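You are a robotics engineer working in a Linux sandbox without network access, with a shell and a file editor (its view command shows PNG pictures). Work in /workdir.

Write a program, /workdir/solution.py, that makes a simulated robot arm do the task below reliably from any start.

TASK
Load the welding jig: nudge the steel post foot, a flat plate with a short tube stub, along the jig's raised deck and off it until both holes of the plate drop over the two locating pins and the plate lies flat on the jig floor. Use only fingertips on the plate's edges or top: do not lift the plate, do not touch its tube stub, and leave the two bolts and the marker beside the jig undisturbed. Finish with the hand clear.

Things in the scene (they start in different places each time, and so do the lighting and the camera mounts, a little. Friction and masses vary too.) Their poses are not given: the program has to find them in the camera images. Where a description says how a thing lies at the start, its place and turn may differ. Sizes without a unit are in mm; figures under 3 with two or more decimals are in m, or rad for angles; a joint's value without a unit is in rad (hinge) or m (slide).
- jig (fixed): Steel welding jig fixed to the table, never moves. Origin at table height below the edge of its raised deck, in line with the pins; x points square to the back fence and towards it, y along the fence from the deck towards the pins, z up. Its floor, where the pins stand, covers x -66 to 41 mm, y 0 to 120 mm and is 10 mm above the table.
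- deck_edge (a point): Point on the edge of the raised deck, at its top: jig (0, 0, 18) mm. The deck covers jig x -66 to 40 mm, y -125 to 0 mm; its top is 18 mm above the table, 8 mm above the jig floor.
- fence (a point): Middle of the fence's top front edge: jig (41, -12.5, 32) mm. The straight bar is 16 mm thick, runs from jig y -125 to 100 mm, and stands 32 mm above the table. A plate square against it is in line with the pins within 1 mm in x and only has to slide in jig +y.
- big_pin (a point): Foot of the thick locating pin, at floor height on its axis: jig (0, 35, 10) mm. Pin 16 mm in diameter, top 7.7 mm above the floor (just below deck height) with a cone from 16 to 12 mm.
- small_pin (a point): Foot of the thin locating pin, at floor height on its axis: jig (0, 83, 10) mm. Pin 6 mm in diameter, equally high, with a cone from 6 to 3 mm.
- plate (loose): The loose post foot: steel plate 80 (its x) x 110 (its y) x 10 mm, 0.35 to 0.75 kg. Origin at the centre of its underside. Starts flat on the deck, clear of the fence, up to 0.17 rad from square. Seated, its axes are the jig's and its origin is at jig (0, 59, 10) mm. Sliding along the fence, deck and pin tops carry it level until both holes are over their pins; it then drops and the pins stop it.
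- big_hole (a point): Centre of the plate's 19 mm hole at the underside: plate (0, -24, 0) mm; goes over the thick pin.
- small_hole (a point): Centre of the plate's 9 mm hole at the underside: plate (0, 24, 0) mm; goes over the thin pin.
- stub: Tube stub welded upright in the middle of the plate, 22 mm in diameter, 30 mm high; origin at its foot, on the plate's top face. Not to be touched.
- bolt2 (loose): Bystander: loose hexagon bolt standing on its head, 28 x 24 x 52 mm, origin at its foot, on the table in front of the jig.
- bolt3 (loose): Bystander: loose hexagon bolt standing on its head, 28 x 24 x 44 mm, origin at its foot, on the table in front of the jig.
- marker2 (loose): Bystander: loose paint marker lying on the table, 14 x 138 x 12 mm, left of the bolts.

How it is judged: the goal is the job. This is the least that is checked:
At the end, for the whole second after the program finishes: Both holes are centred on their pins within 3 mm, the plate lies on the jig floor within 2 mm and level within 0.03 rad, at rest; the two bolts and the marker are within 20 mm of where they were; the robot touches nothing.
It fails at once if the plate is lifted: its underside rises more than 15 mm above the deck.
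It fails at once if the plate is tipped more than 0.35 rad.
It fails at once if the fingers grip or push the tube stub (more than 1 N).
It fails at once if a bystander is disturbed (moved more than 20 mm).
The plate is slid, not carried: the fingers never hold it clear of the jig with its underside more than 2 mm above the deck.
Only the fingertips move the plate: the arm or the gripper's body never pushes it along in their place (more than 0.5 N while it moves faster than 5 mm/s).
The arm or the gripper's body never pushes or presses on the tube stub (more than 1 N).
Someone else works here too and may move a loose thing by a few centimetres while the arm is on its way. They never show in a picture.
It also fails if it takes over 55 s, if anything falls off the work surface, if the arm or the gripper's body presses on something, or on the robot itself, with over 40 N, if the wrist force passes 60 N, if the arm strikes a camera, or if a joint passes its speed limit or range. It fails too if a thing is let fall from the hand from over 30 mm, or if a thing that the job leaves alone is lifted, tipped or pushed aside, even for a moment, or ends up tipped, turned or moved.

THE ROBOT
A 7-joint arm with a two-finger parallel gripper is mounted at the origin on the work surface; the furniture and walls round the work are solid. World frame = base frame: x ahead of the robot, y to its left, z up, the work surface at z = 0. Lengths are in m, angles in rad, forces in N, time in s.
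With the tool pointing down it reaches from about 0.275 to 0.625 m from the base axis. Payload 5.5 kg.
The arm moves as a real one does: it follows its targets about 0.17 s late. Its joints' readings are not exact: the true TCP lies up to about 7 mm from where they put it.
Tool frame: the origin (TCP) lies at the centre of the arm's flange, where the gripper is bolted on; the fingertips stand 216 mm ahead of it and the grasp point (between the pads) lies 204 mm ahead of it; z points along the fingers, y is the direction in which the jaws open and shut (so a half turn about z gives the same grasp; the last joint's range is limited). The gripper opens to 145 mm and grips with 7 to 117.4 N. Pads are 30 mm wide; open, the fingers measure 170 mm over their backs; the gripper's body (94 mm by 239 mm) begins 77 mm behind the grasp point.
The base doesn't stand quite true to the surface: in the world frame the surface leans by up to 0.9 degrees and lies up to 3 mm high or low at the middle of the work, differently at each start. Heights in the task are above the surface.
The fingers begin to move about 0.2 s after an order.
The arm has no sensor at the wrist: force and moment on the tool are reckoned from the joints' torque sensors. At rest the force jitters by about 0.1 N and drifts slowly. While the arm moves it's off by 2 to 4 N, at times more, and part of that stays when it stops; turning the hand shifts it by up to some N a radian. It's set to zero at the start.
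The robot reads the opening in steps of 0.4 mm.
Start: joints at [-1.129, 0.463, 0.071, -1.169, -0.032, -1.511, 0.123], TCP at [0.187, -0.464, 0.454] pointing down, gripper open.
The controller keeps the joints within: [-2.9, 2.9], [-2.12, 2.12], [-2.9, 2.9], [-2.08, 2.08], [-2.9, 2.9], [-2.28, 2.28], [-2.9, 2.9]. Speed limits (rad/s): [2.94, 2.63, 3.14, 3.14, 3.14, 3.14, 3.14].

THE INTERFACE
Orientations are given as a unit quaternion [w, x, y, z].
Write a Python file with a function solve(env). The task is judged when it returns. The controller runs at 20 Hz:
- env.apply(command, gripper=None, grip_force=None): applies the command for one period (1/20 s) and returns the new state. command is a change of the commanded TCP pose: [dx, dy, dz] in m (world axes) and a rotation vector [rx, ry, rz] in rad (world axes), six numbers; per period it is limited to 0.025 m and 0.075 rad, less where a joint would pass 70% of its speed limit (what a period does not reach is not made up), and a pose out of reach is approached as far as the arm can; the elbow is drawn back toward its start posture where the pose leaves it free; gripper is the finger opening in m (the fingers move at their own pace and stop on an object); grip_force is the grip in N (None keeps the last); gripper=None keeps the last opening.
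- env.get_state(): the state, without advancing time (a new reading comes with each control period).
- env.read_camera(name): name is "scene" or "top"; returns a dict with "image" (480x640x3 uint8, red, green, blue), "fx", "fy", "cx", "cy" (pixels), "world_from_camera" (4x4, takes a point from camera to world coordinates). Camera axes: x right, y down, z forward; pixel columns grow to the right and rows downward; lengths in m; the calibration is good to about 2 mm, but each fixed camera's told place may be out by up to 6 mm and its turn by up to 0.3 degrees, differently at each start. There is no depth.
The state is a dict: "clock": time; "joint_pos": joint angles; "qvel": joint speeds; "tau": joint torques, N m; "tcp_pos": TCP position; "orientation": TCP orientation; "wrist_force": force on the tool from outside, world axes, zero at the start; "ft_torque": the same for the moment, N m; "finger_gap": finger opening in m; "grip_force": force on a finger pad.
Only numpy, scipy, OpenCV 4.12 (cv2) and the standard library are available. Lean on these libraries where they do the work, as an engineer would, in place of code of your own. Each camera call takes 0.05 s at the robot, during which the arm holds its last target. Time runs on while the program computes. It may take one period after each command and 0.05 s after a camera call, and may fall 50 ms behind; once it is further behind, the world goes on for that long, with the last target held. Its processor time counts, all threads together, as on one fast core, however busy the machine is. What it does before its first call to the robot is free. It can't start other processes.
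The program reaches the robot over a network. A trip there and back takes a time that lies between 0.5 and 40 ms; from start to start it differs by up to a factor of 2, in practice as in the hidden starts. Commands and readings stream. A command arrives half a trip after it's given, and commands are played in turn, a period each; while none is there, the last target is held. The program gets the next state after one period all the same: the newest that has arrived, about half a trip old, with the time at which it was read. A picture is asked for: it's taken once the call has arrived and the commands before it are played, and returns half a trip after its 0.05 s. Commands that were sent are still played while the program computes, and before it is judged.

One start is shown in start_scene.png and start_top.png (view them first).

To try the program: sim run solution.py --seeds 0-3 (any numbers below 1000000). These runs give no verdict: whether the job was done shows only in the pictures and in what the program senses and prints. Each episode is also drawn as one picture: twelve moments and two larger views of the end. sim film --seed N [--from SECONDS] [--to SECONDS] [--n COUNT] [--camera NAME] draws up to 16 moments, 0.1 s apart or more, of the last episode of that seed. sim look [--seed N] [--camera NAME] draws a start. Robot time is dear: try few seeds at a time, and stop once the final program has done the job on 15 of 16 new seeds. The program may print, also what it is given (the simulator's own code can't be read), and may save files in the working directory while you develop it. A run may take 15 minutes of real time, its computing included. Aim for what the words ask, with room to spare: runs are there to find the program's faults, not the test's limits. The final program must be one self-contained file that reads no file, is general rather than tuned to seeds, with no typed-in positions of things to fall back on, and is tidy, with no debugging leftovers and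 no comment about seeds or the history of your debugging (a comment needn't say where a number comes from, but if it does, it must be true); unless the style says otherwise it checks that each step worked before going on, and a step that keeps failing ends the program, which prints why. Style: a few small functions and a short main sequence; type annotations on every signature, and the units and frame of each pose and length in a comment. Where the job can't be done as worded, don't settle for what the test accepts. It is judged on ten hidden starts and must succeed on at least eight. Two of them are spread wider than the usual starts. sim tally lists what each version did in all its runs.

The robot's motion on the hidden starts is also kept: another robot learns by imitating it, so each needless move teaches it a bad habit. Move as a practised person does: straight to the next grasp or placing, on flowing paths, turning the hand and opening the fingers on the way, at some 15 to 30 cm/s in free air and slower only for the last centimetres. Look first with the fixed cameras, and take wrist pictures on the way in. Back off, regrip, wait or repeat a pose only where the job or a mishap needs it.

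View /workdir/start_scene.png

View /workdir/start_top.png

```bash
cd /workdir; ls -la; sim --help; sim run --help; sim look --help; sim film --help; nproc; python3 -V
```

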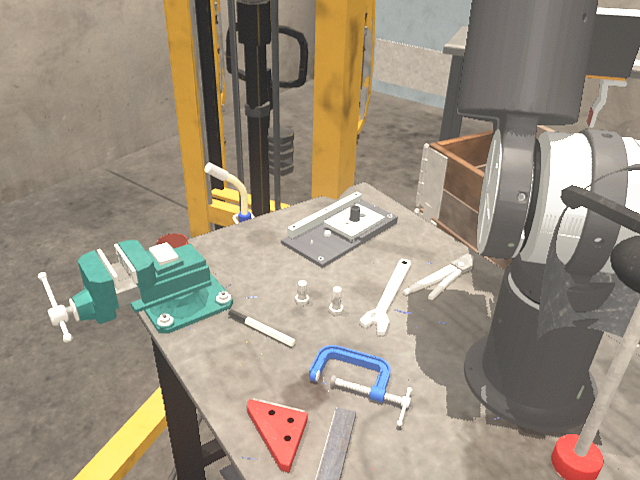

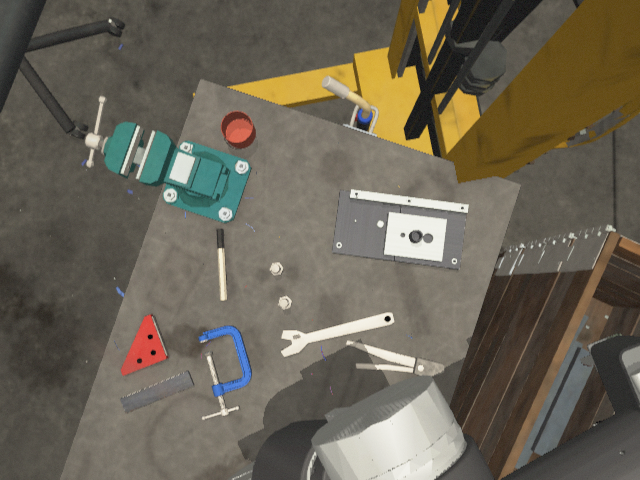

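```text
total 956
drwxr-xr-x  3 agent agent   4096 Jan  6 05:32 .
drwxr-xr-x 23 root  root    4096 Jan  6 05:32 ..
drwxr-xr-x  2 agent agent   4096 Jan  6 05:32 pics
-rw-r--r--  1 agent agent 485924 Jan  1  1970 start_scene.png
-rw-r--r--  1 agent agent 476082 Jan  1  1970 start_top.png
usage: sim [-h] {run,look,film,tally} ...

positional arguments:
  {run,look,film,tally}

options:
  -h, --help            show this help message and exit
usage: sim run [-h] [--seeds SEEDS] [--film] program

positional arguments:
  program

options:
  -h, --help     show this help message and exit
  --seeds SEEDS
  --film
usage: sim look [-h] [--seed SEED] [--camera CAMERA]

options:
  -h, --help       show this help message and exit
  --seed SEED
  --camera CAMERA
usage: sim film [-h] [--seed SEED] [--from START] [--to STOP] [--n N]
                [--camera CAMERA]

options:
  -h, --help       show this help message and exit
  --seed SEED
  --from START
  --to STOP
  --n N
  --camera CAMERA
4
Python 3.13.15
```

```bash
cd /workdir; for s in 0 1 2 3; do sim look --seed $s --camera top; done; ls pics; python3 -c "
import cv2,numpy as np
a=cv2.imread('start_top.png')[170:290,320:480];b=cv2.imread('start_scene.png')[170:290,260:420]
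cv2.imwrite('z.png',np.vstack([cv2.resize(x,None,fx=6,fy=6,interpolation=cv2.INTER_CUBIC) for x in (a,b)]))"
```

View /workdir/z.png

```text
picture: /workdir/pics/look_1.png
picture: /workdir/pics/look_2.png
picture: /workdir/pics/look_3.png
picture: /workdir/pics/look_4.png
look_1.png
look_2.png
look_3.png
look_4.png
```

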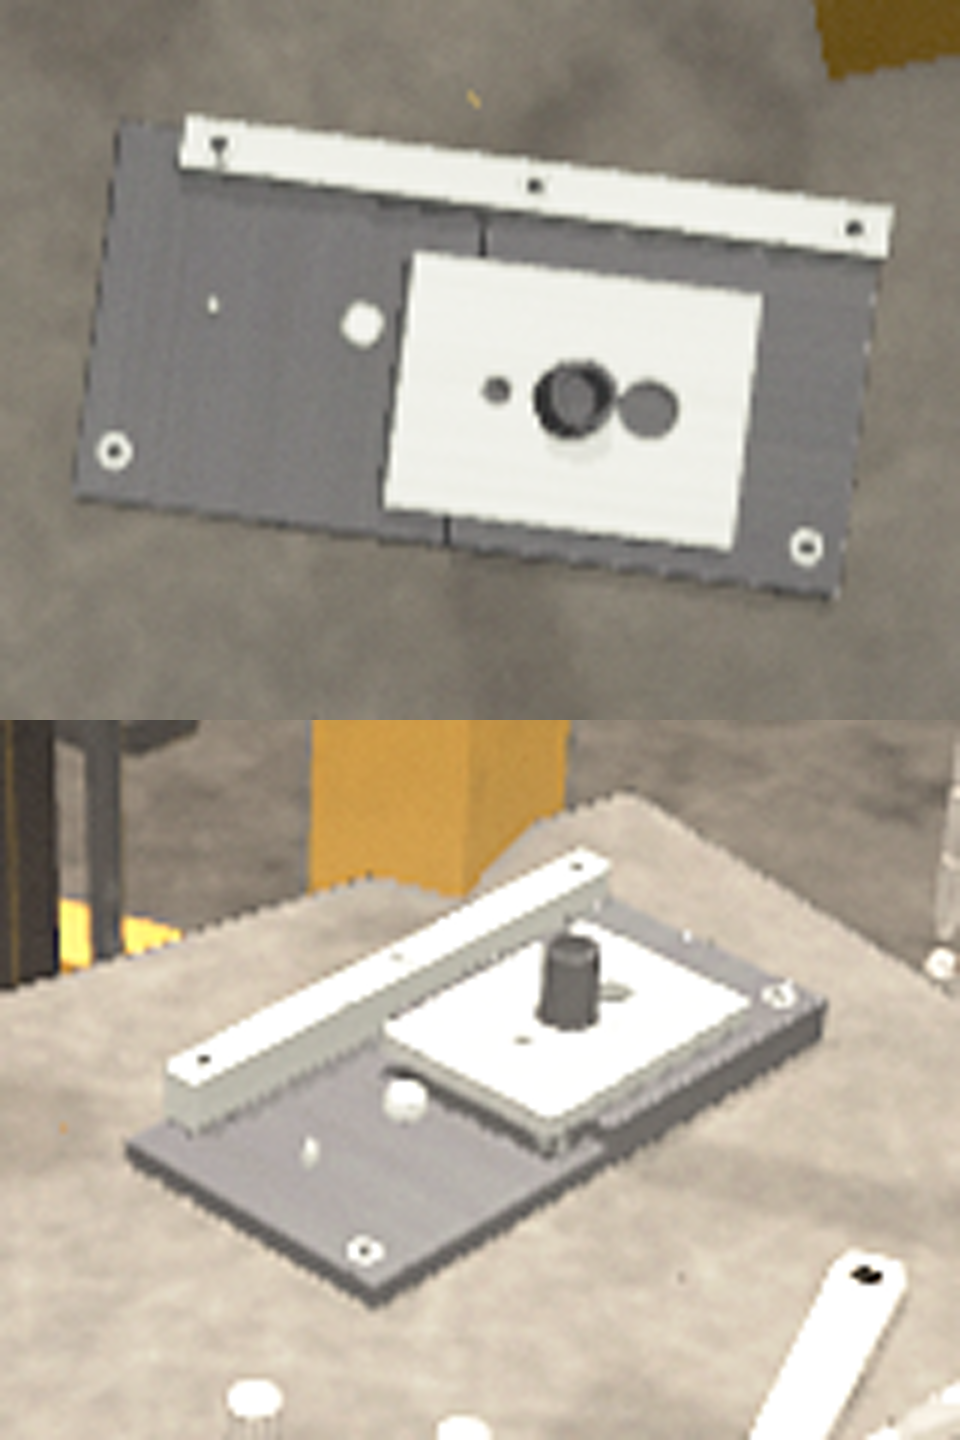

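```bash
cd /workdir; python3 -c "
import cv2,numpy as np
I=[cv2.imread(f'pics/look_{i}.png') for i in (1,2,3,4)];print(I[0].shape)
cv2.imwrite('z.png',np.vstack([np.hstack(I[:2]),np.hstack(I[2:])]))"
cat > grab.py <<'E'
import numpy as np, pickle, time
def solve(env):
    s=env.get_state()
    d={n:env.read_camera(n) for n in ("top","scene")}
    d['s']=s
    print(s)
    for n in ("top","scene"): print({k:v for k,v in d[n].items() if k!='image'})
    pickle.dump(d,open(f'data/g_{time.time_ns()}.pkl','wb'))
E
mkdir -p data; sim run grab.py --seeds 0-1; ls data
```

View /workdir/z.png

```text
(480, 640, 3)
seed 0: ran (1.43 s)
  peaks (forces smoothed over 0.04 s; joint_speed as a share of its limit): {'wrist_N': 0.04, 'joint_speed': 0.0}
  printed:
    {'clock': 0.0, 'joint_pos': array([-1.12930079,  0.46331482,  0.0708013 , -1.16917938, -0.03149106,
           -1.51131401,  0.12280949]), 'qvel': array([-0.00078734, -0.0003548 , -0.00063184,  0.00024971,  0.000427  ,
            0.00083277,  0.00011926]), 'tau': array([-3.31479592e-01, -8.39343558e+01, -4.14860271e+00,  3.14631909e+01,
           -1.95294284e+00,  2.51122334e-02,  9.50703193e-03]), 'tcp_pos': array([ 0.18729925, -0.46360762,  0.4539715 ]), 'orientation': array([-3.51978252e-04,  8.29032358e-01, -5.59200314e-01, -4.84602707e-04]), 'wrist_force': array([0., 0., 0.]), 'ft_torque': array([-0.00277258, -0.00179341, -0.0041704 ]), 'grip_force': 0.0, 'finger_gap': 0.14516}
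    {'fx': 711.2480000492552, 'fy': 711.2480000492552, 'cx': 319.4214347926785, 'cy': 244.03325617002963, 'world_from_camera': array([[ 2.68040834e-03, -9.97357686e-01,  7.25979384e-02,
             3.75534570e-01],
           [-9.99973864e-01, -2.18579590e-03,  6.89162742e-03,
            -1.12819310e-03],
           [-6.71473330e-03, -7.26145133e-02, -9.97337478e-01,
             1.36660077e+00],
           [ 0.00000000e+00,  0.00000000e+00,  0.00000000e+00,
             1.00000000e+00]])}
    {'fx': 570.2398086647034, 'fy': 570.2398086647034, 'cx': 303.70481900503813, 'cy': 239.01447442425442, 'world_from_camera': array([[-0.8131151 , -0.31432604,  0.48994181, -0.08437643],
           [-0.58151331,  0.47649801, -0.65938753,  0.67913469],
           [-0.02619363, -0.82106564, -0.5702325 ,  0.65837756],
           [ 0.        ,  0.        ,  0.        ,  1.        ]])}
seed 1: ran (1.45 s)
  peaks (forces smoothed over 0.04 s; joint_speed as a share of its limit): {'wrist_N': 0.03, 'joint_speed': 0.0}
  printed:
    {'clock': 0.0, 'joint_pos': array([-1.12930703,  0.46332258,  0.07078491, -1.16918491, -0.03149427,
           -1.51129739,  0.1227975 ]), 'qvel': array([-6.02599969e-04, -2.18414653e-05,  5.09729075e-04,  1.46406409e-03,
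            6.06873837e-04, -2.94132224e-04,  1.17100314e-04]), 'tau': array([ 6.20285053e-01, -5.95972867e+01, -3.79236943e+00,  3.14385513e+01,
           -1.85461740e+00,  1.60415767e-02,  9.50064291e-03]), 'tcp_pos': array([ 0.18729076, -0.46361279,  0.45396702]), 'orientation': array([-3.46876297e-04,  8.29029967e-01, -5.59203861e-01, -4.85581534e-04]), 'wrist_force': array([0., 0., 0.]), 'ft_torque': array([ 0.0041154 , -0.00941583,  0.00278577]), 'grip_force': 0.0, 'finger_gap': 0.14516}
    {'fx': 711.2480000492552, 'fy': 711.2480000492552, 'cx': 319.4214347926785, 'cy': 244.03325617002963, 'world_from_camera': array([[-1.92207775e-02, -9.99171292e-01,  3.58788302e-02,
             3.91843906e-01],
           [-9.99792699e-01,  1.89668681e-02, -7.40388899e-03,
             7.07422359e-04],
           [ 6.71724429e-03, -3.60137010e-02, -9.99328721e-01,
             1.36013891e+00],
           [ 0.00000000e+00,  0.00000000e+00,  0.00000000e+00,
             1.00000000e+00]])}
    {'fx': 570.2398086647034, 'fy': 570.2398086647034, 'cx': 303.70481900503813, 'cy': 239.01447442425442, 'world_from_camera': array([[-0.78555013, -0.35793726,  0.50476916, -0.06023594],
           [-0.61877061,  0.44669468, -0.64620956,  0.7035296 ],
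           [ 0.00582479, -0.81996633, -0.57238212,  0.65827174],
           [ 0.        ,  0.        ,  0.        ,  1.        ]])}
2 run
g_1799213617366129331.pkl
g_1799213617430606747.pkl
```

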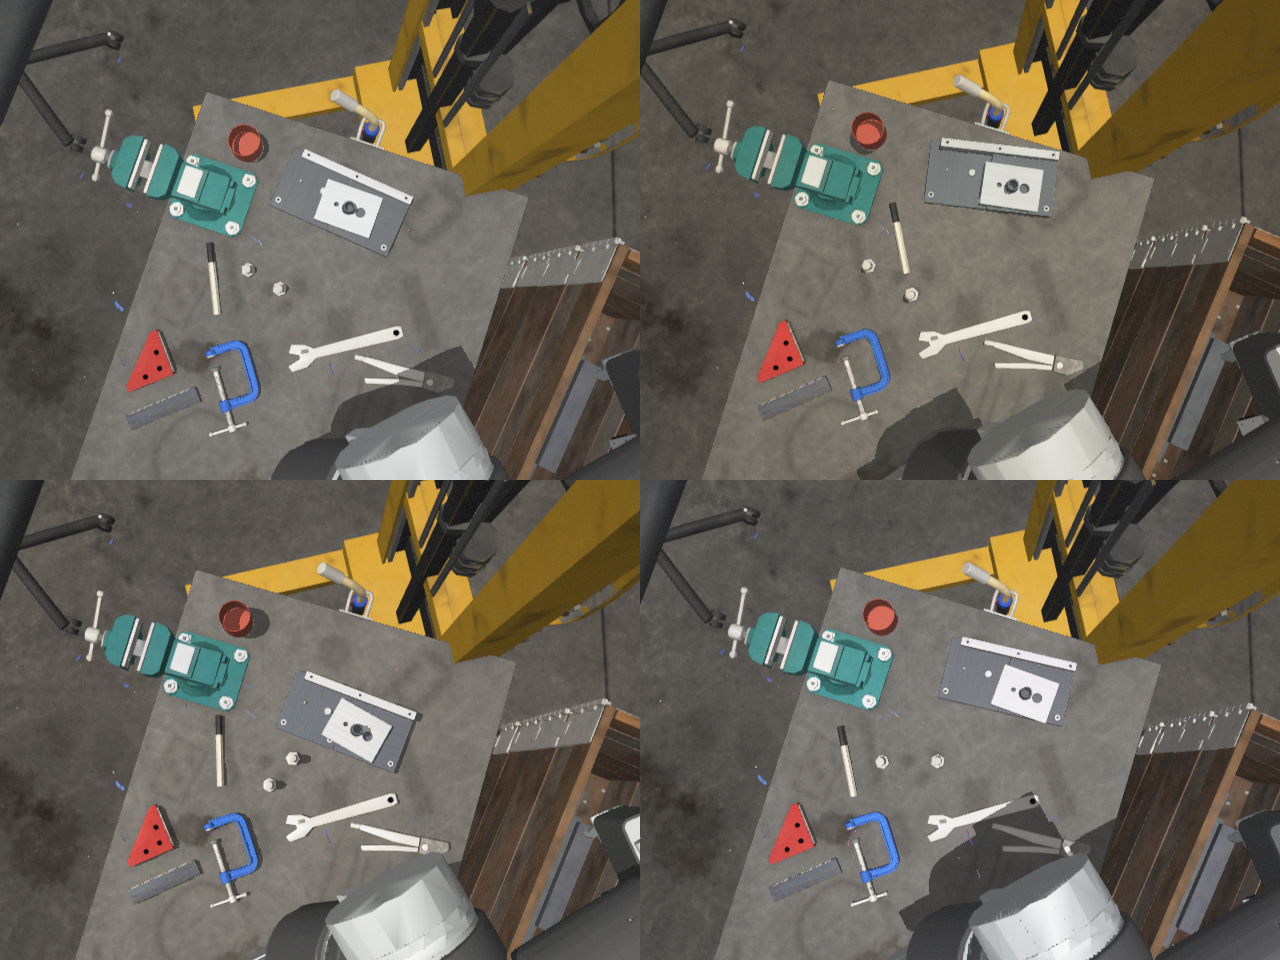

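```bash
cd /workdir; rm data/*; cat > grab.py <<'E'
import numpy as np, pickle, time
def solve(env):
    d={n:env.read_camera(n) for n in ("top","scene")}
    k=int(abs(d['top']['world_from_camera'][0,3])*1e7)
    print(k)
    pickle.dump(d,open(f'data/g_{k}.pkl','wb'))
E
sim run grab.py --seeds 0-9 | grep -v peaks | tr -d '\n'; 
cat > rect.py <<'E'
import cv2,numpy as np,pickle,glob
def rect(c,z,x0=.75,y0=.15,n=(500,600)):
    T=np.linalg.inv(c['world_from_camera']);K=np.array([[c['fx'],0,c['cx']],[0,c['fy'],c['cy']],[0,0,1]])
    A=np.array([[0,-.001,x0],[-.001,0,y0],[0,0,z],[0,0,1]])
    return cv2.warpPerspective(c['image'][:,:,::-1],K@T[:3]@A,(n[1],n[0]),flags=cv2.WARP_INVERSE_MAP|cv2.INTER_LINEAR)
if __name__=='__main__':
    I=[]
    for f in sorted(glob.glob('data/g_*'))[:9]:
        d=pickle.load(open(f,'rb'));im=rect(d['top'],0.0).copy()
        for k in range(0,600,50): cv2.line(im,(k,0),(k,8),(0,0,255));cv2.line(im,(0,k),(8,k),(0,0,255))
        I.append(im)
    cv2.imwrite('z.png',np.vstack([np.hstack(I[i:i+3]) for i in (0,3,6)]))
E
python3 rect.py
```

View /workdir/z.png

```text
seed 0: ran (1.43 s)  printed:    3755345seed 1: ran (1.45 s)  printed:    3918439seed 2: ran (1.43 s)  printed:    3575653seed 3: ran (1.45 s)  printed:    3559109seed 4: ran (1.44 s)  printed:    3891063seed 5: ran (1.44 s)  printed:    3519530seed 6: ran (1.44 s)  printed:    3741926seed 7: ran (1.43 s)  printed:    3667406seed 8: ran (1.43 s)  printed:    3576299seed 9: ran (1.44 s)  printed:    363116710 run
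```

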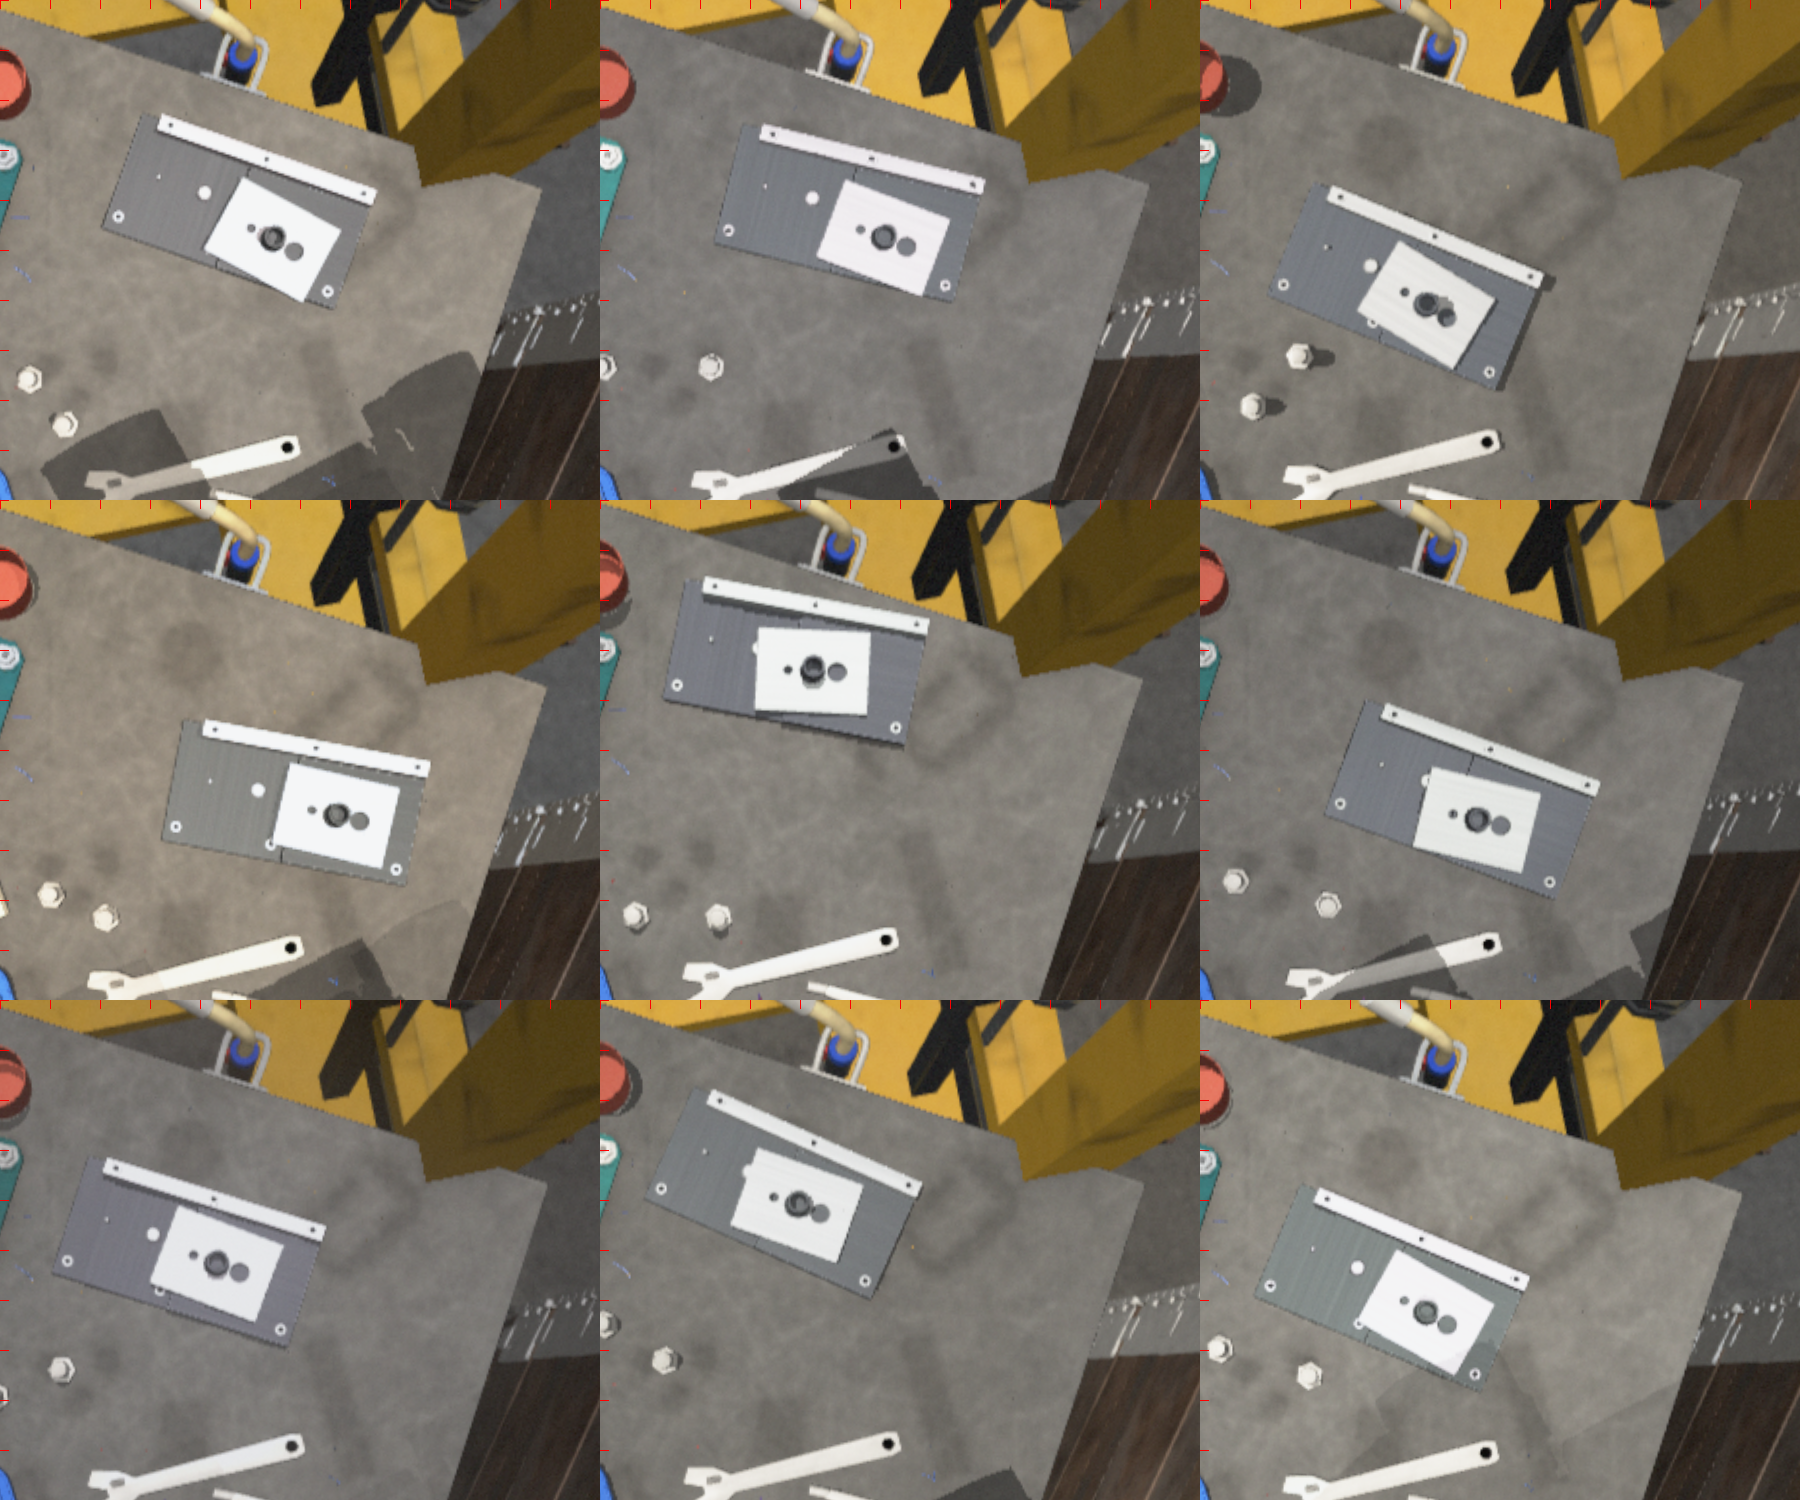

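```bash
cd /workdir; cat > probe.py <<'E'
import numpy as np, pickle
from scipy.spatial.transform import Rotation as R
def solve(env):
    s=env.get_state(); p=s['tcp_pos'].copy(); r=R.from_quat(s['orientation'],scalar_first=True)
    log=[];pics=[]
    def go(q,rq,T,g=None):
        nonlocal p,r
        n=int(T*20);p0=p.copy();w=(rq*r.inv()).as_rotvec();u0=0
        for i in range(1,n+1):
            t=i/n;u=t*t*(3-2*t)
            s=env.apply(np.r_[(q-p0)*(u-u0),w*(u-u0)],gripper=g);u0=u
            log.append((p0+(q-p0)*u,s))
        p=np.array(q);r=rq
    def down(y): return R.from_euler('z',y)*R.from_euler('x',np.pi)
    def pic():
        pics.append(({n:env.read_camera(n) for n in ("top","scene")},env.get_state()))
    go(np.array([.40,-.2,.30]),down(-1.57),2.5,0.06);go(p,r,.6);pic()
    go(np.array([.40,-.2,.24]),down(-0.3),1.6,0.06);go(p,r,.6);pic()
    go(p,r,1.2,0.0);pic()
    k=len(log)
    for i in range(80):
        s=env.apply([0,0,-.0006,0,0,0]);p=p+[0,0,-.0006];log.append((p,s))
        if s['wrist_force'][2]-log[k][1]['wrist_force'][2]>8:break
    go(p,r,.6)
    go(p+[0,0,.01],r,.6);go(p,r,.5)
    for c,s in log[::4]+log[k:]: print(round(s['clock'],2),np.round((s['tcp_pos']-c)*1e3,1),np.round(s['tcp_pos'][2],4),np.round(s['wrist_force'],1),s['finger_gap'])
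    pickle.dump(pics,open('data/probe.pkl','wb'))
E
sim run probe.py --seeds 1; python3 -c "
import pickle,cv2,numpy as np
P=pickle.load(open('data/probe.pkl','rb'))
cv2.imwrite('z.png',np.vstack([np.hstack([cv2.resize(d['scene']['image'][40:300,260:560,::-1],None,fx=2,fy=2,interpolation=cv2.INTER_CUBIC) for d,s in P]),np.hstack([d['top']['image'][:,40:,::-1] for d,s in P])]))"; ls pics
```

View /workdir/z.png

```text
seed 1: stopped at 9.28 s: the force at the wrist passed 60 N (9.28 s)
  peaks (forces smoothed over 0.04 s; joint_speed as a share of its limit): {'wrist_N': 60.07, 'joint_speed': 0.34}
seed 1 drawn, picture: /workdir/pics/film_13_1.png
1 run
film_13_1.png
look_1.png
look_2.png
look_3.png
look_4.png
Traceback (most recent call last):
  File "<string>", line 3, in <module>
    P=pickle.load(open('data/probe.pkl','rb'))
                  ~~~~^^^^^^^^^^^^^^^^^^^^^^^
FileNotFoundError: [Errno 2] No such file or directory: 'data/probe.pkl'
```

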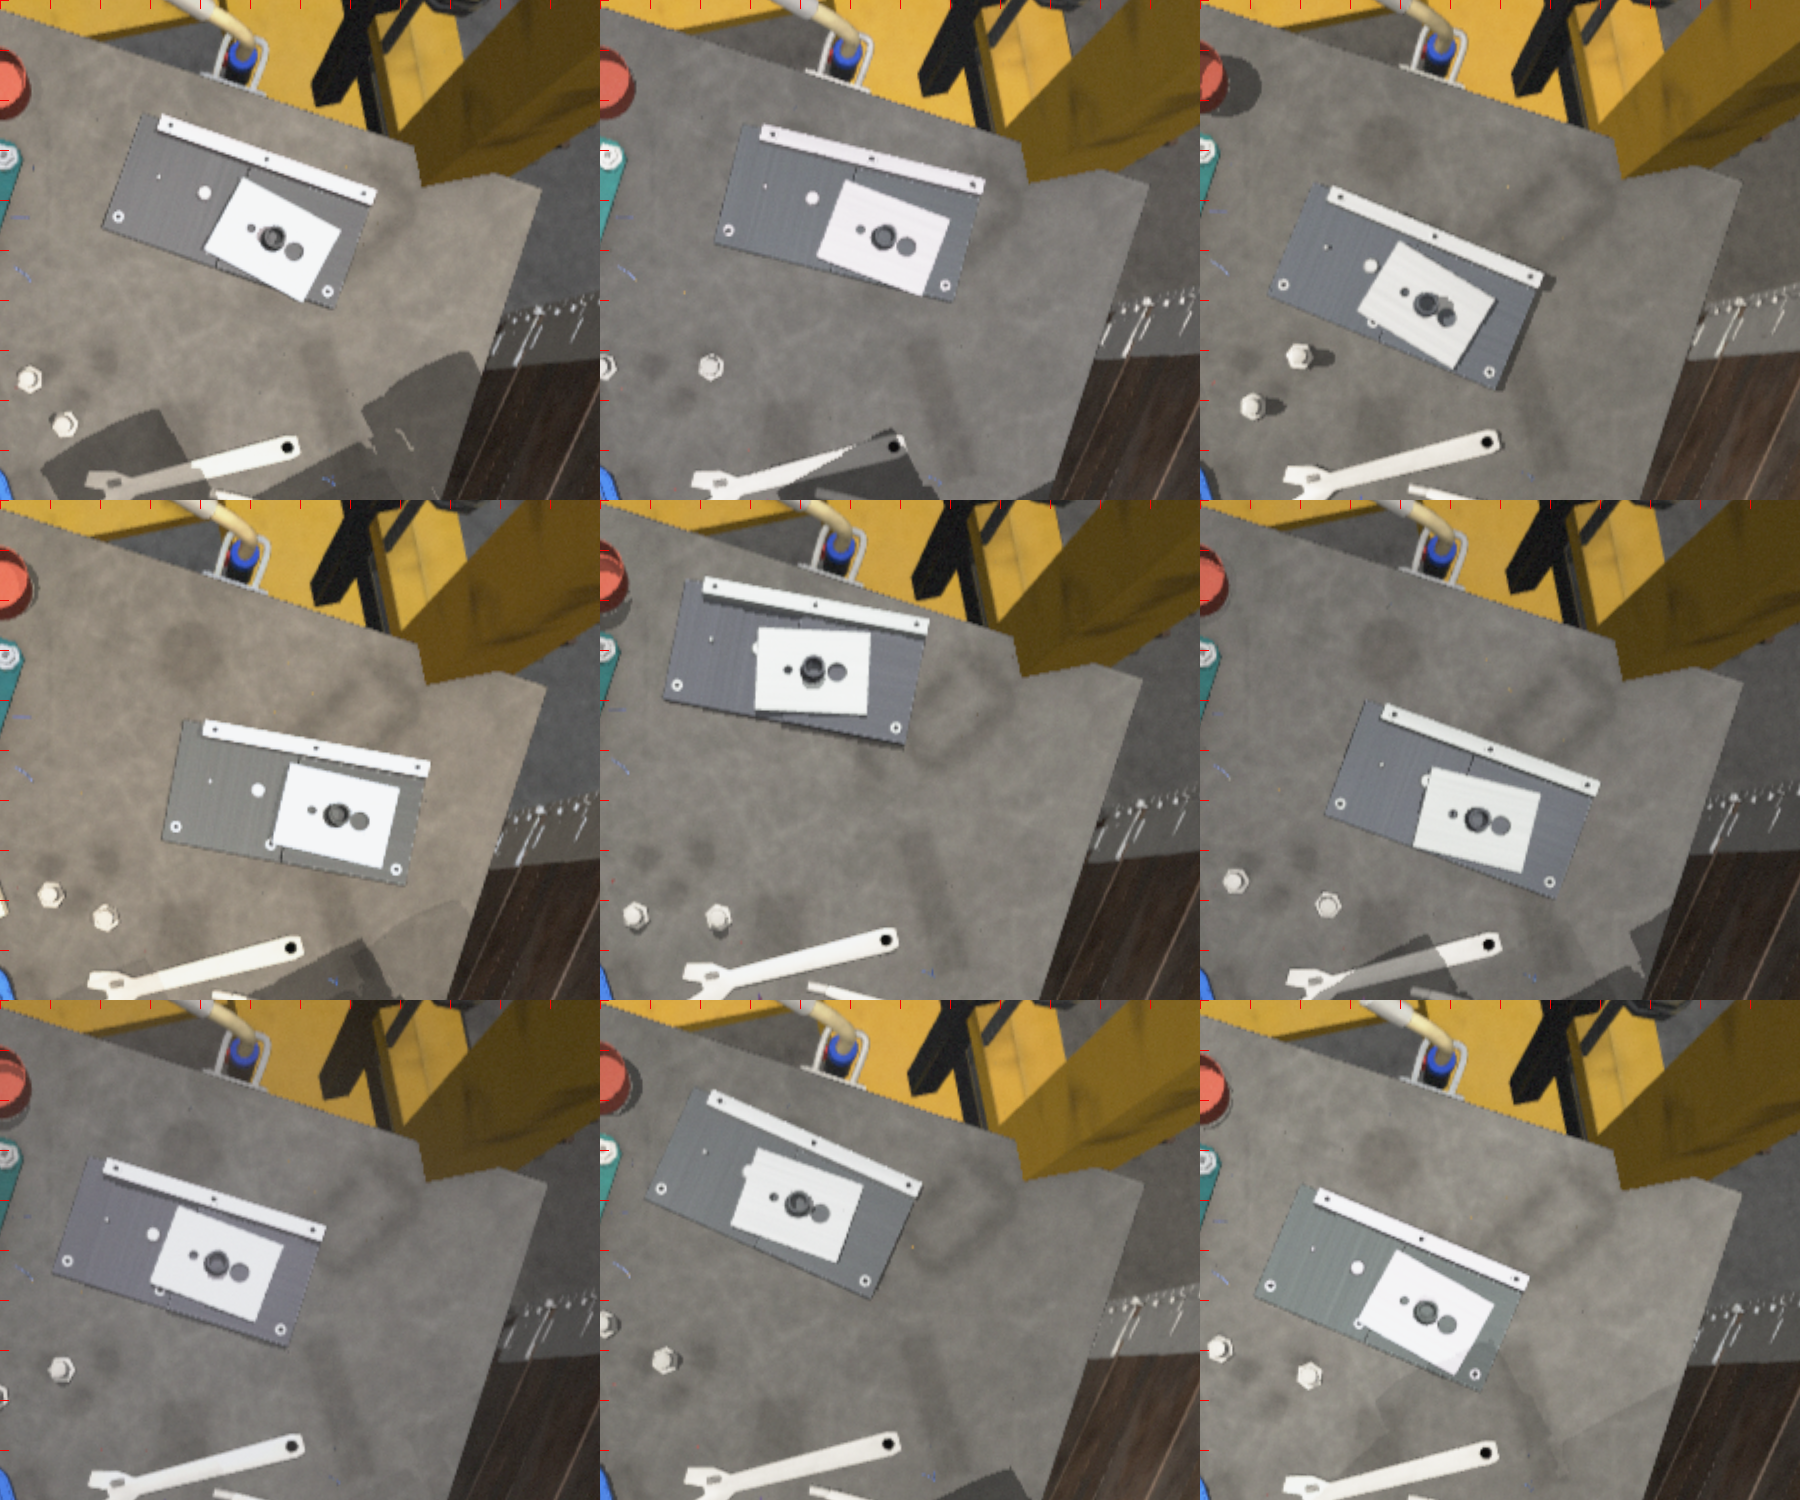

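```bash
cd /workdir; python3 - <<'E'
s=open('probe.py').read()
s=s[:s.index("    k=len(log)")]+'''    pickle.dump(pics,open('data/probe.pkl','wb'))
    def show(c,s): print(round(s['clock'],2),np.round((s['tcp_pos']-c)*1e3,2),np.round(s['tcp_pos'][2],4),np.round(s['wrist_force'],1),s['finger_gap'],flush=True)
    go(p+[0,0,-.012],r,.6)
    for c,s in log[::5]+log[-12:]: show(c,s)
    F=[]
    for i in range(120):
        s=env.apply([0,0,-.00025,0,0,0]);p=p+[0,0,-.00025];show(p,s);F.append(s['wrist_force'][2])
        if i>6 and F[-1]-F[-5]>4:break
    for d in [.001,0,0,0,0,0,0,0,.001,0,0,0,0,0]:
        s=env.apply([0,0,d,0,0,0]);p=p+[0,0,d];show(p,s)
'''
open('probe.py','w').write(s)
E
sim run probe.py --seeds 1; python3 -c "
import pickle,cv2,numpy as np
P=pickle.load(open('data/probe.pkl','rb'))
cv2.imwrite('z.png',np.vstack([np.hstack([cv2.resize(d['scene']['image'][40:300,260:560,::-1],None,fx=2,fy=2,interpolation=cv2.INTER_CUBIC) for d,s in P]),np.hstack([d['top']['image'][:,40:,::-1] for d,s in P])]))"; ls pics
```

View /workdir/z.png

```text
seed 1: ran (12.33 s)
  peaks (forces smoothed over 0.04 s; joint_speed as a share of its limit): {'wrist_N': 30.71, 'joint_speed': 0.34}
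  printed:
    0.04 [-0.25 -0.31  0.18] 0.454 [-0.1  0.1  0.1] 0.14516
    0.29 [-6.78 -9.76  5.29] 0.4531 [0.2 1.1 0.6] 0.13752
    0.54 [-13.37 -17.39   9.84] 0.4447 [ 0.3 -1.4 -0.8] 0.091298
    0.79 [-18.23 -23.39  14.49] 0.4312 [-0.5  0.8  0.6] 0.060356
    1.04 [-21.47 -27.52  17.05] 0.4124 [ 0.4 -0.9  0.3] 0.059974
    1.29 [-22.85 -29.22  18.24] 0.3906 [-0.7  1.   1.7] 0.059974
    1.54 [-22.49 -28.4   19.29] 0.3691 [1.5 0.4 0.1] 0.059974
    1.79 [-20.25 -25.25  20.52] 0.35 [-2.4  1.7 -0.3] 0.059974
    2.04 [-15.89 -19.79  16.93] 0.3301 [-2.5  0.9 -0.3] 0.059974
    2.29 [ -9.66 -11.89  12.29] 0.3151 [-1.3  2.2 -0.6] 0.059974
    2.54 [-2.6  -2.2   4.21] 0.3042 [-1.5  0.9 -0.4] 0.059974
    2.79 [-1.59  0.13  0.06] 0.3001 [-2.1  1.5 -1.3] 0.059974
    3.04 [-1.4   0.19 -0.15] 0.2998 [-1.4  1.3  0.4] 0.059974
    3.44 [-0.19  0.02  2.89] 0.3003 [-2.5  1.   0.7] 0.059974
    3.69 [ 2.1  -1.03 10.4 ] 0.2988 [-0.6  0.6 -1.4] 0.059974
    3.94 [ 2.17 -0.89 13.02] 0.2886 [1.1 0.9 1.6] 0.059974
    4.19 [ 2.12 -1.07 13.64] 0.2753 [ 1.7  0.3 -0.4] 0.059974
    4.44 [ 2.09 -1.18 12.17] 0.2615 [ 2.9  2.4 -0. ] 0.059974
    4.69 [ 2.06 -1.24  8.62] 0.2501 [2.5 4.7 0.2] 0.059974
    4.94 [ 2.16 -1.2   3.72] 0.2437 [3.5 3.9 0.4] 0.059974
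    5.19 [ 1.49 -0.15  1.05] 0.241 [3.2 6.  1.7] 0.059974
    5.44 [-1.88  0.64 -0.74] 0.2393 [2.3 3.9 1.7] 0.059974
    5.85 [ 0.01 -0.04  0.44] 0.2404 [1.4 4.  0.6] 0.058446000000000005
    6.1 [ 0.4  -0.15  0.42] 0.2404 [1.  5.2 0.5] 0.015662000000000002
    6.35 [ 0.14 -0.05  0.5 ] 0.2405 [-0.3  5.6 -0.5] 0.000382
    6.6 [ 0.01 -0.04  0.52] 0.2405 [ 1.   6.  -0.5] 0.000382
    7.01 [-0.04 -0.02  0.71] 0.2405 [1.9 6.  0.3] 0.000382
    7.26 [-0.66  0.13  5.29] 0.2393 [1.9 5.  0.2] 0.000382
    7.51 [-0.08  0.02  4.5 ] 0.2327 [1.4 5.5 0.8] 0.000382
    7.01 [-0.04 -0.02  0.71] 0.2405 [1.9 6.  0.3] 0.000382
    7.06 [-0.04  0.01  1.35] 0.2405 [ 2.1  5.8 -0.1] 0.000382
    7.11 [-0.04  0.04  2.32] 0.2404 [1.8 5.8 0.2] 0.000382
    7.16 [-0.1   0.03  3.46] 0.2403 [ 1.6  5.6 -0.2] 0.000382
    7.21 [-0.31  0.05  4.5 ] 0.24 [1.4 4.7 0.8] 0.000382
    7.26 [-0.66  0.13  5.29] 0.2393 [1.9 5.  0.2] 0.000382
    7.31 [-1.11  0.28  5.74] 0.2383 [1.4 5.3 1.3] 0.000382
    7.36 [-1.1   0.29  5.88] 0.237 [1.4 4.1 1.3] 0.000382
    7.41 [-0.68  0.17  5.7 ] 0.2356 [2.  4.7 1.3] 0.000382
    7.46 [-0.33  0.08  5.24] 0.2341 [ 0.7  5.3 -0.5] 0.000382
    7.51 [-0.08  0.02  4.5 ] 0.2327 [1.4 5.5 0.8] 0.000382
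    7.56 [ 0.11 -0.05  3.47] 0.2315 [2.1 5.  0.6] 0.000382
    7.61 [ 0.22 -0.08  2.63] 0.2304 [ 2.5  6.  -0.5] 0.000382
    7.66 [ 0.22 -0.09  2.05] 0.2295 [ 3.6  4.5 -0.2] 0.000382
    7.71 [ 0.16 -0.07  1.72] 0.229 [4.  5.3 0.5] 0.000382
    7.76 [ 0.07 -0.05  1.58] 0.2286 [4.4 5.  1.6] 0.000382
    7.81 [-0.04 -0.01  1.54] 0.2283 [4.3 5.  1.5] 0.000382
    7.86 [-0.17  0.03  1.52] 0.228 [4.  4.6 1.3] 0.000382
    7.91 [-0.33  0.09  1.46] 0.2277 [3.7 4.5 0.7] 0.000382
    7.96 [-0.49  0.15  1.37] 0.2274 [4.5 3.6 1.4] 0.000382
    8.01 [-0.67  0.21  1.25] 0.227 [4.8 4.  1.4] 0.000382
    8.06 [-0.85  0.28  1.1 ] 0.2266 [3.6 4.6 1.7] 0.000382
    8.11 [-0.95  0.32  1.  ] 0.2262 [3.4 4.7 1.6] 0.000382
    8.16 [-0.66  0.21  1.14] 0.2261 [4.4 5.7 1.7] 0.000382
    8.21 [-0.36  0.1   1.28] 0.226 [3.9 5.6 1.6] 0.000382
    8.26 [-0.21  0.04  1.36] 0.2259 [2.9 5.5 1.1] 0.000382
    8.31 [-0.18  0.04  1.37] 0.2256 [2.9 4.9 1.3] 0.000382
    8.36 [-0.17  0.03  1.38] 0.2254 [2.7 4.3 1.4] 0.000382
    8.41 [-0.15  0.02  1.39] 0.2251 [2.5 5.4 1.1] 0.000382
    8.46 [-0.13  0.01  1.41] 0.2249 [2.1 5.2 0.9] 0.000382
    8.51 [-0.11  0.    1.41] 0.2247 [2.3 5.  1.4] 0.000382
    8.56 [-0.09 -0.    1.43] 0.2244 [2.  5.1 1.4] 0.000382
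    8.61 [-0.08 -0.    1.43] 0.2242 [1.9 5.5 1.2] 0.000382
    8.66 [-0.07 -0.01  1.42] 0.2239 [1.8 5.2 1.1] 0.000382
    8.71 [-0.07 -0.01  1.43] 0.2237 [1.8 4.9 1.4] 0.000382
    8.76 [-0.06 -0.01  1.43] 0.2234 [1.9 5.5 0.8] 0.000382
    8.81 [-0.06 -0.02  1.43] 0.2232 [1.9 5.8 1.2] 0.000382
    8.86 [-0.06 -0.01  1.43] 0.2229 [1.6 5.5 1.9] 0.000382
    8.91 [-0.05 -0.01  1.44] 0.2227 [1.3 5.1 1.6] 0.000382
    8.96 [-0.05 -0.01  1.44] 0.2224 [1.1 5.7 0.6] 0.000382
    9.01 [-0.05 -0.02  1.44] 0.2222 [2.  5.5 0.4] 0.000382
    9.06 [-0.05 -0.01  1.43] 0.2219 [2.2 5.5 0.7] 0.000382
    9.11 [-0.05 -0.02  1.44] 0.2217 [2.  4.3 0.7] 0.000382
    9.16 [-0.05 -0.02  1.44] 0.2214 [2.5 3.9 1.5] 0.000382
    9.21 [-0.05 -0.01  1.44] 0.2212 [2.3 4.4 1.6] 0.000382
    9.26 [-0.05 -0.02  1.45] 0.2209 [2.2 5.1 1.2] 0.000382
    9.31 [-0.04 -0.02  1.44] 0.2207 [2.1 5.9 0.7] 0.000382
    9.36 [-0.05 -0.02  1.44] 0.2204 [2.  5.4 1.2] 0.000382
    9.41 [-0.04 -0.02  1.44] 0.2202 [2.  5.6 0.6] 0.000382
    9.46 [-0.04 -0.01  1.44] 0.2199 [2.5 4.9 0.4] 0.000382
    9.51 [-0.05 -0.02  1.44] 0.2197 [2.7 4.9 1. ] 0.000382
    9.56 [-0.05 -0.01  1.44] 0.2194 [2.7 5.3 1.1] 0.000382
    9.61 [-0.05 -0.02  1.45] 0.2192 [2.6 5.6 1.4] 0.000382
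    9.66 [-0.05 -0.02  1.44] 0.2189 [2.9 5.3 1.7] 0.000382
    9.71 [-0.04 -0.02  1.44] 0.2187 [3.2 6.1 1.6] 0.000382
    9.76 [-0.04 -0.02  1.44] 0.2184 [2.4 5.8 1.9] 0.000382
    9.81 [-0.04 -0.02  1.44] 0.2182 [1.4 5.4 1.9] 0.000382
    9.86 [-0.04 -0.02  1.45] 0.2179 [1.5 5.1 1.1] 0.000382
    9.91 [-0.05 -0.02  1.44] 0.2177 [0.7 5.3 0.9] 0.000382
    9.96 [-0.05 -0.02  1.44] 0.2174 [1.2 4.5 0.2] 0.000382
    10.01 [-0.04 -0.02  1.44] 0.2172 [1.4 4.7 0.1] 0.000382
    10.06 [-0.05 -0.02  1.44] 0.2169 [1.8 4.9 0.5] 0.000382
    10.11 [-0.05 -0.01  1.44] 0.2167 [1.7 4.5 1. ] 0.000382
    10.16 [-0.04 -0.02  1.44] 0.2164 [2.5 4.  1.1] 0.000382
    10.21 [-0.04 -0.01  1.44] 0.2162 [3.3 4.2 0.4] 0.000382
    10.26 [-0.05 -0.02  1.44] 0.2159 [2.8 4.5 2.3] 0.000382
    10.31 [-0.03 -0.04  1.59] 0.2158 [ 0.6  8.7 21.8] 0.000382
    10.36 [-0.02 -0.04  0.56] 0.2158 [-1.6 10.6 29.2] 0.000382
    10.41 [-0.02 -0.03  0.56] 0.2158 [-1.9 11.1 32.1] 0.000382
    10.46 [-0.04 -0.02  0.58] 0.2158 [-2.2 10.5 25.4] 0.000382
    10.51 [-0.06 -0.01  0.62] 0.2159 [-0.5  8.7 16. ] 0.000382
    10.56 [-0.07 -0.    0.64] 0.2159 [-0.3  7.9 11.7] 0.000382
    10.61 [-0.08 -0.    0.64] 0.2159 [-0.6  8.2 12. ] 0.000382
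    10.66 [-0.09 -0.    0.63] 0.2159 [-1.3  8.8 13.7] 0.000382
    10.71 [-0.1  -0.01  0.63] 0.2159 [-1.7  9.2 14.3] 0.000382
    10.76 [-0.1  -0.01 -0.38] 0.2159 [-2.2  9.3 14.6] 0.000382
    10.81 [-0.11 -0.01 -0.38] 0.2159 [-2.7  9.4 13.8] 0.000382
    10.86 [-0.1  -0.02 -0.31] 0.2159 [-0.2  7.7  5.2] 0.000382
    10.91 [ 0.12 -0.12 -0.12] 0.2161 [3.4 4.8 0. ] 0.000382
    10.96 [ 0.4  -0.2   0.09] 0.2163 [ 3.4  4.9 -0.5] 0.000382
    11.01 [ 0.53 -0.24  0.23] 0.2165 [ 3.7  5.2 -0.2] 0.000382
seed 1 drawn, picture: /workdir/pics/film_14_1.png
1 run
film_13_1.png
film_14_1.png
look_1.png
look_2.png
look_3.png
look_4.png
```

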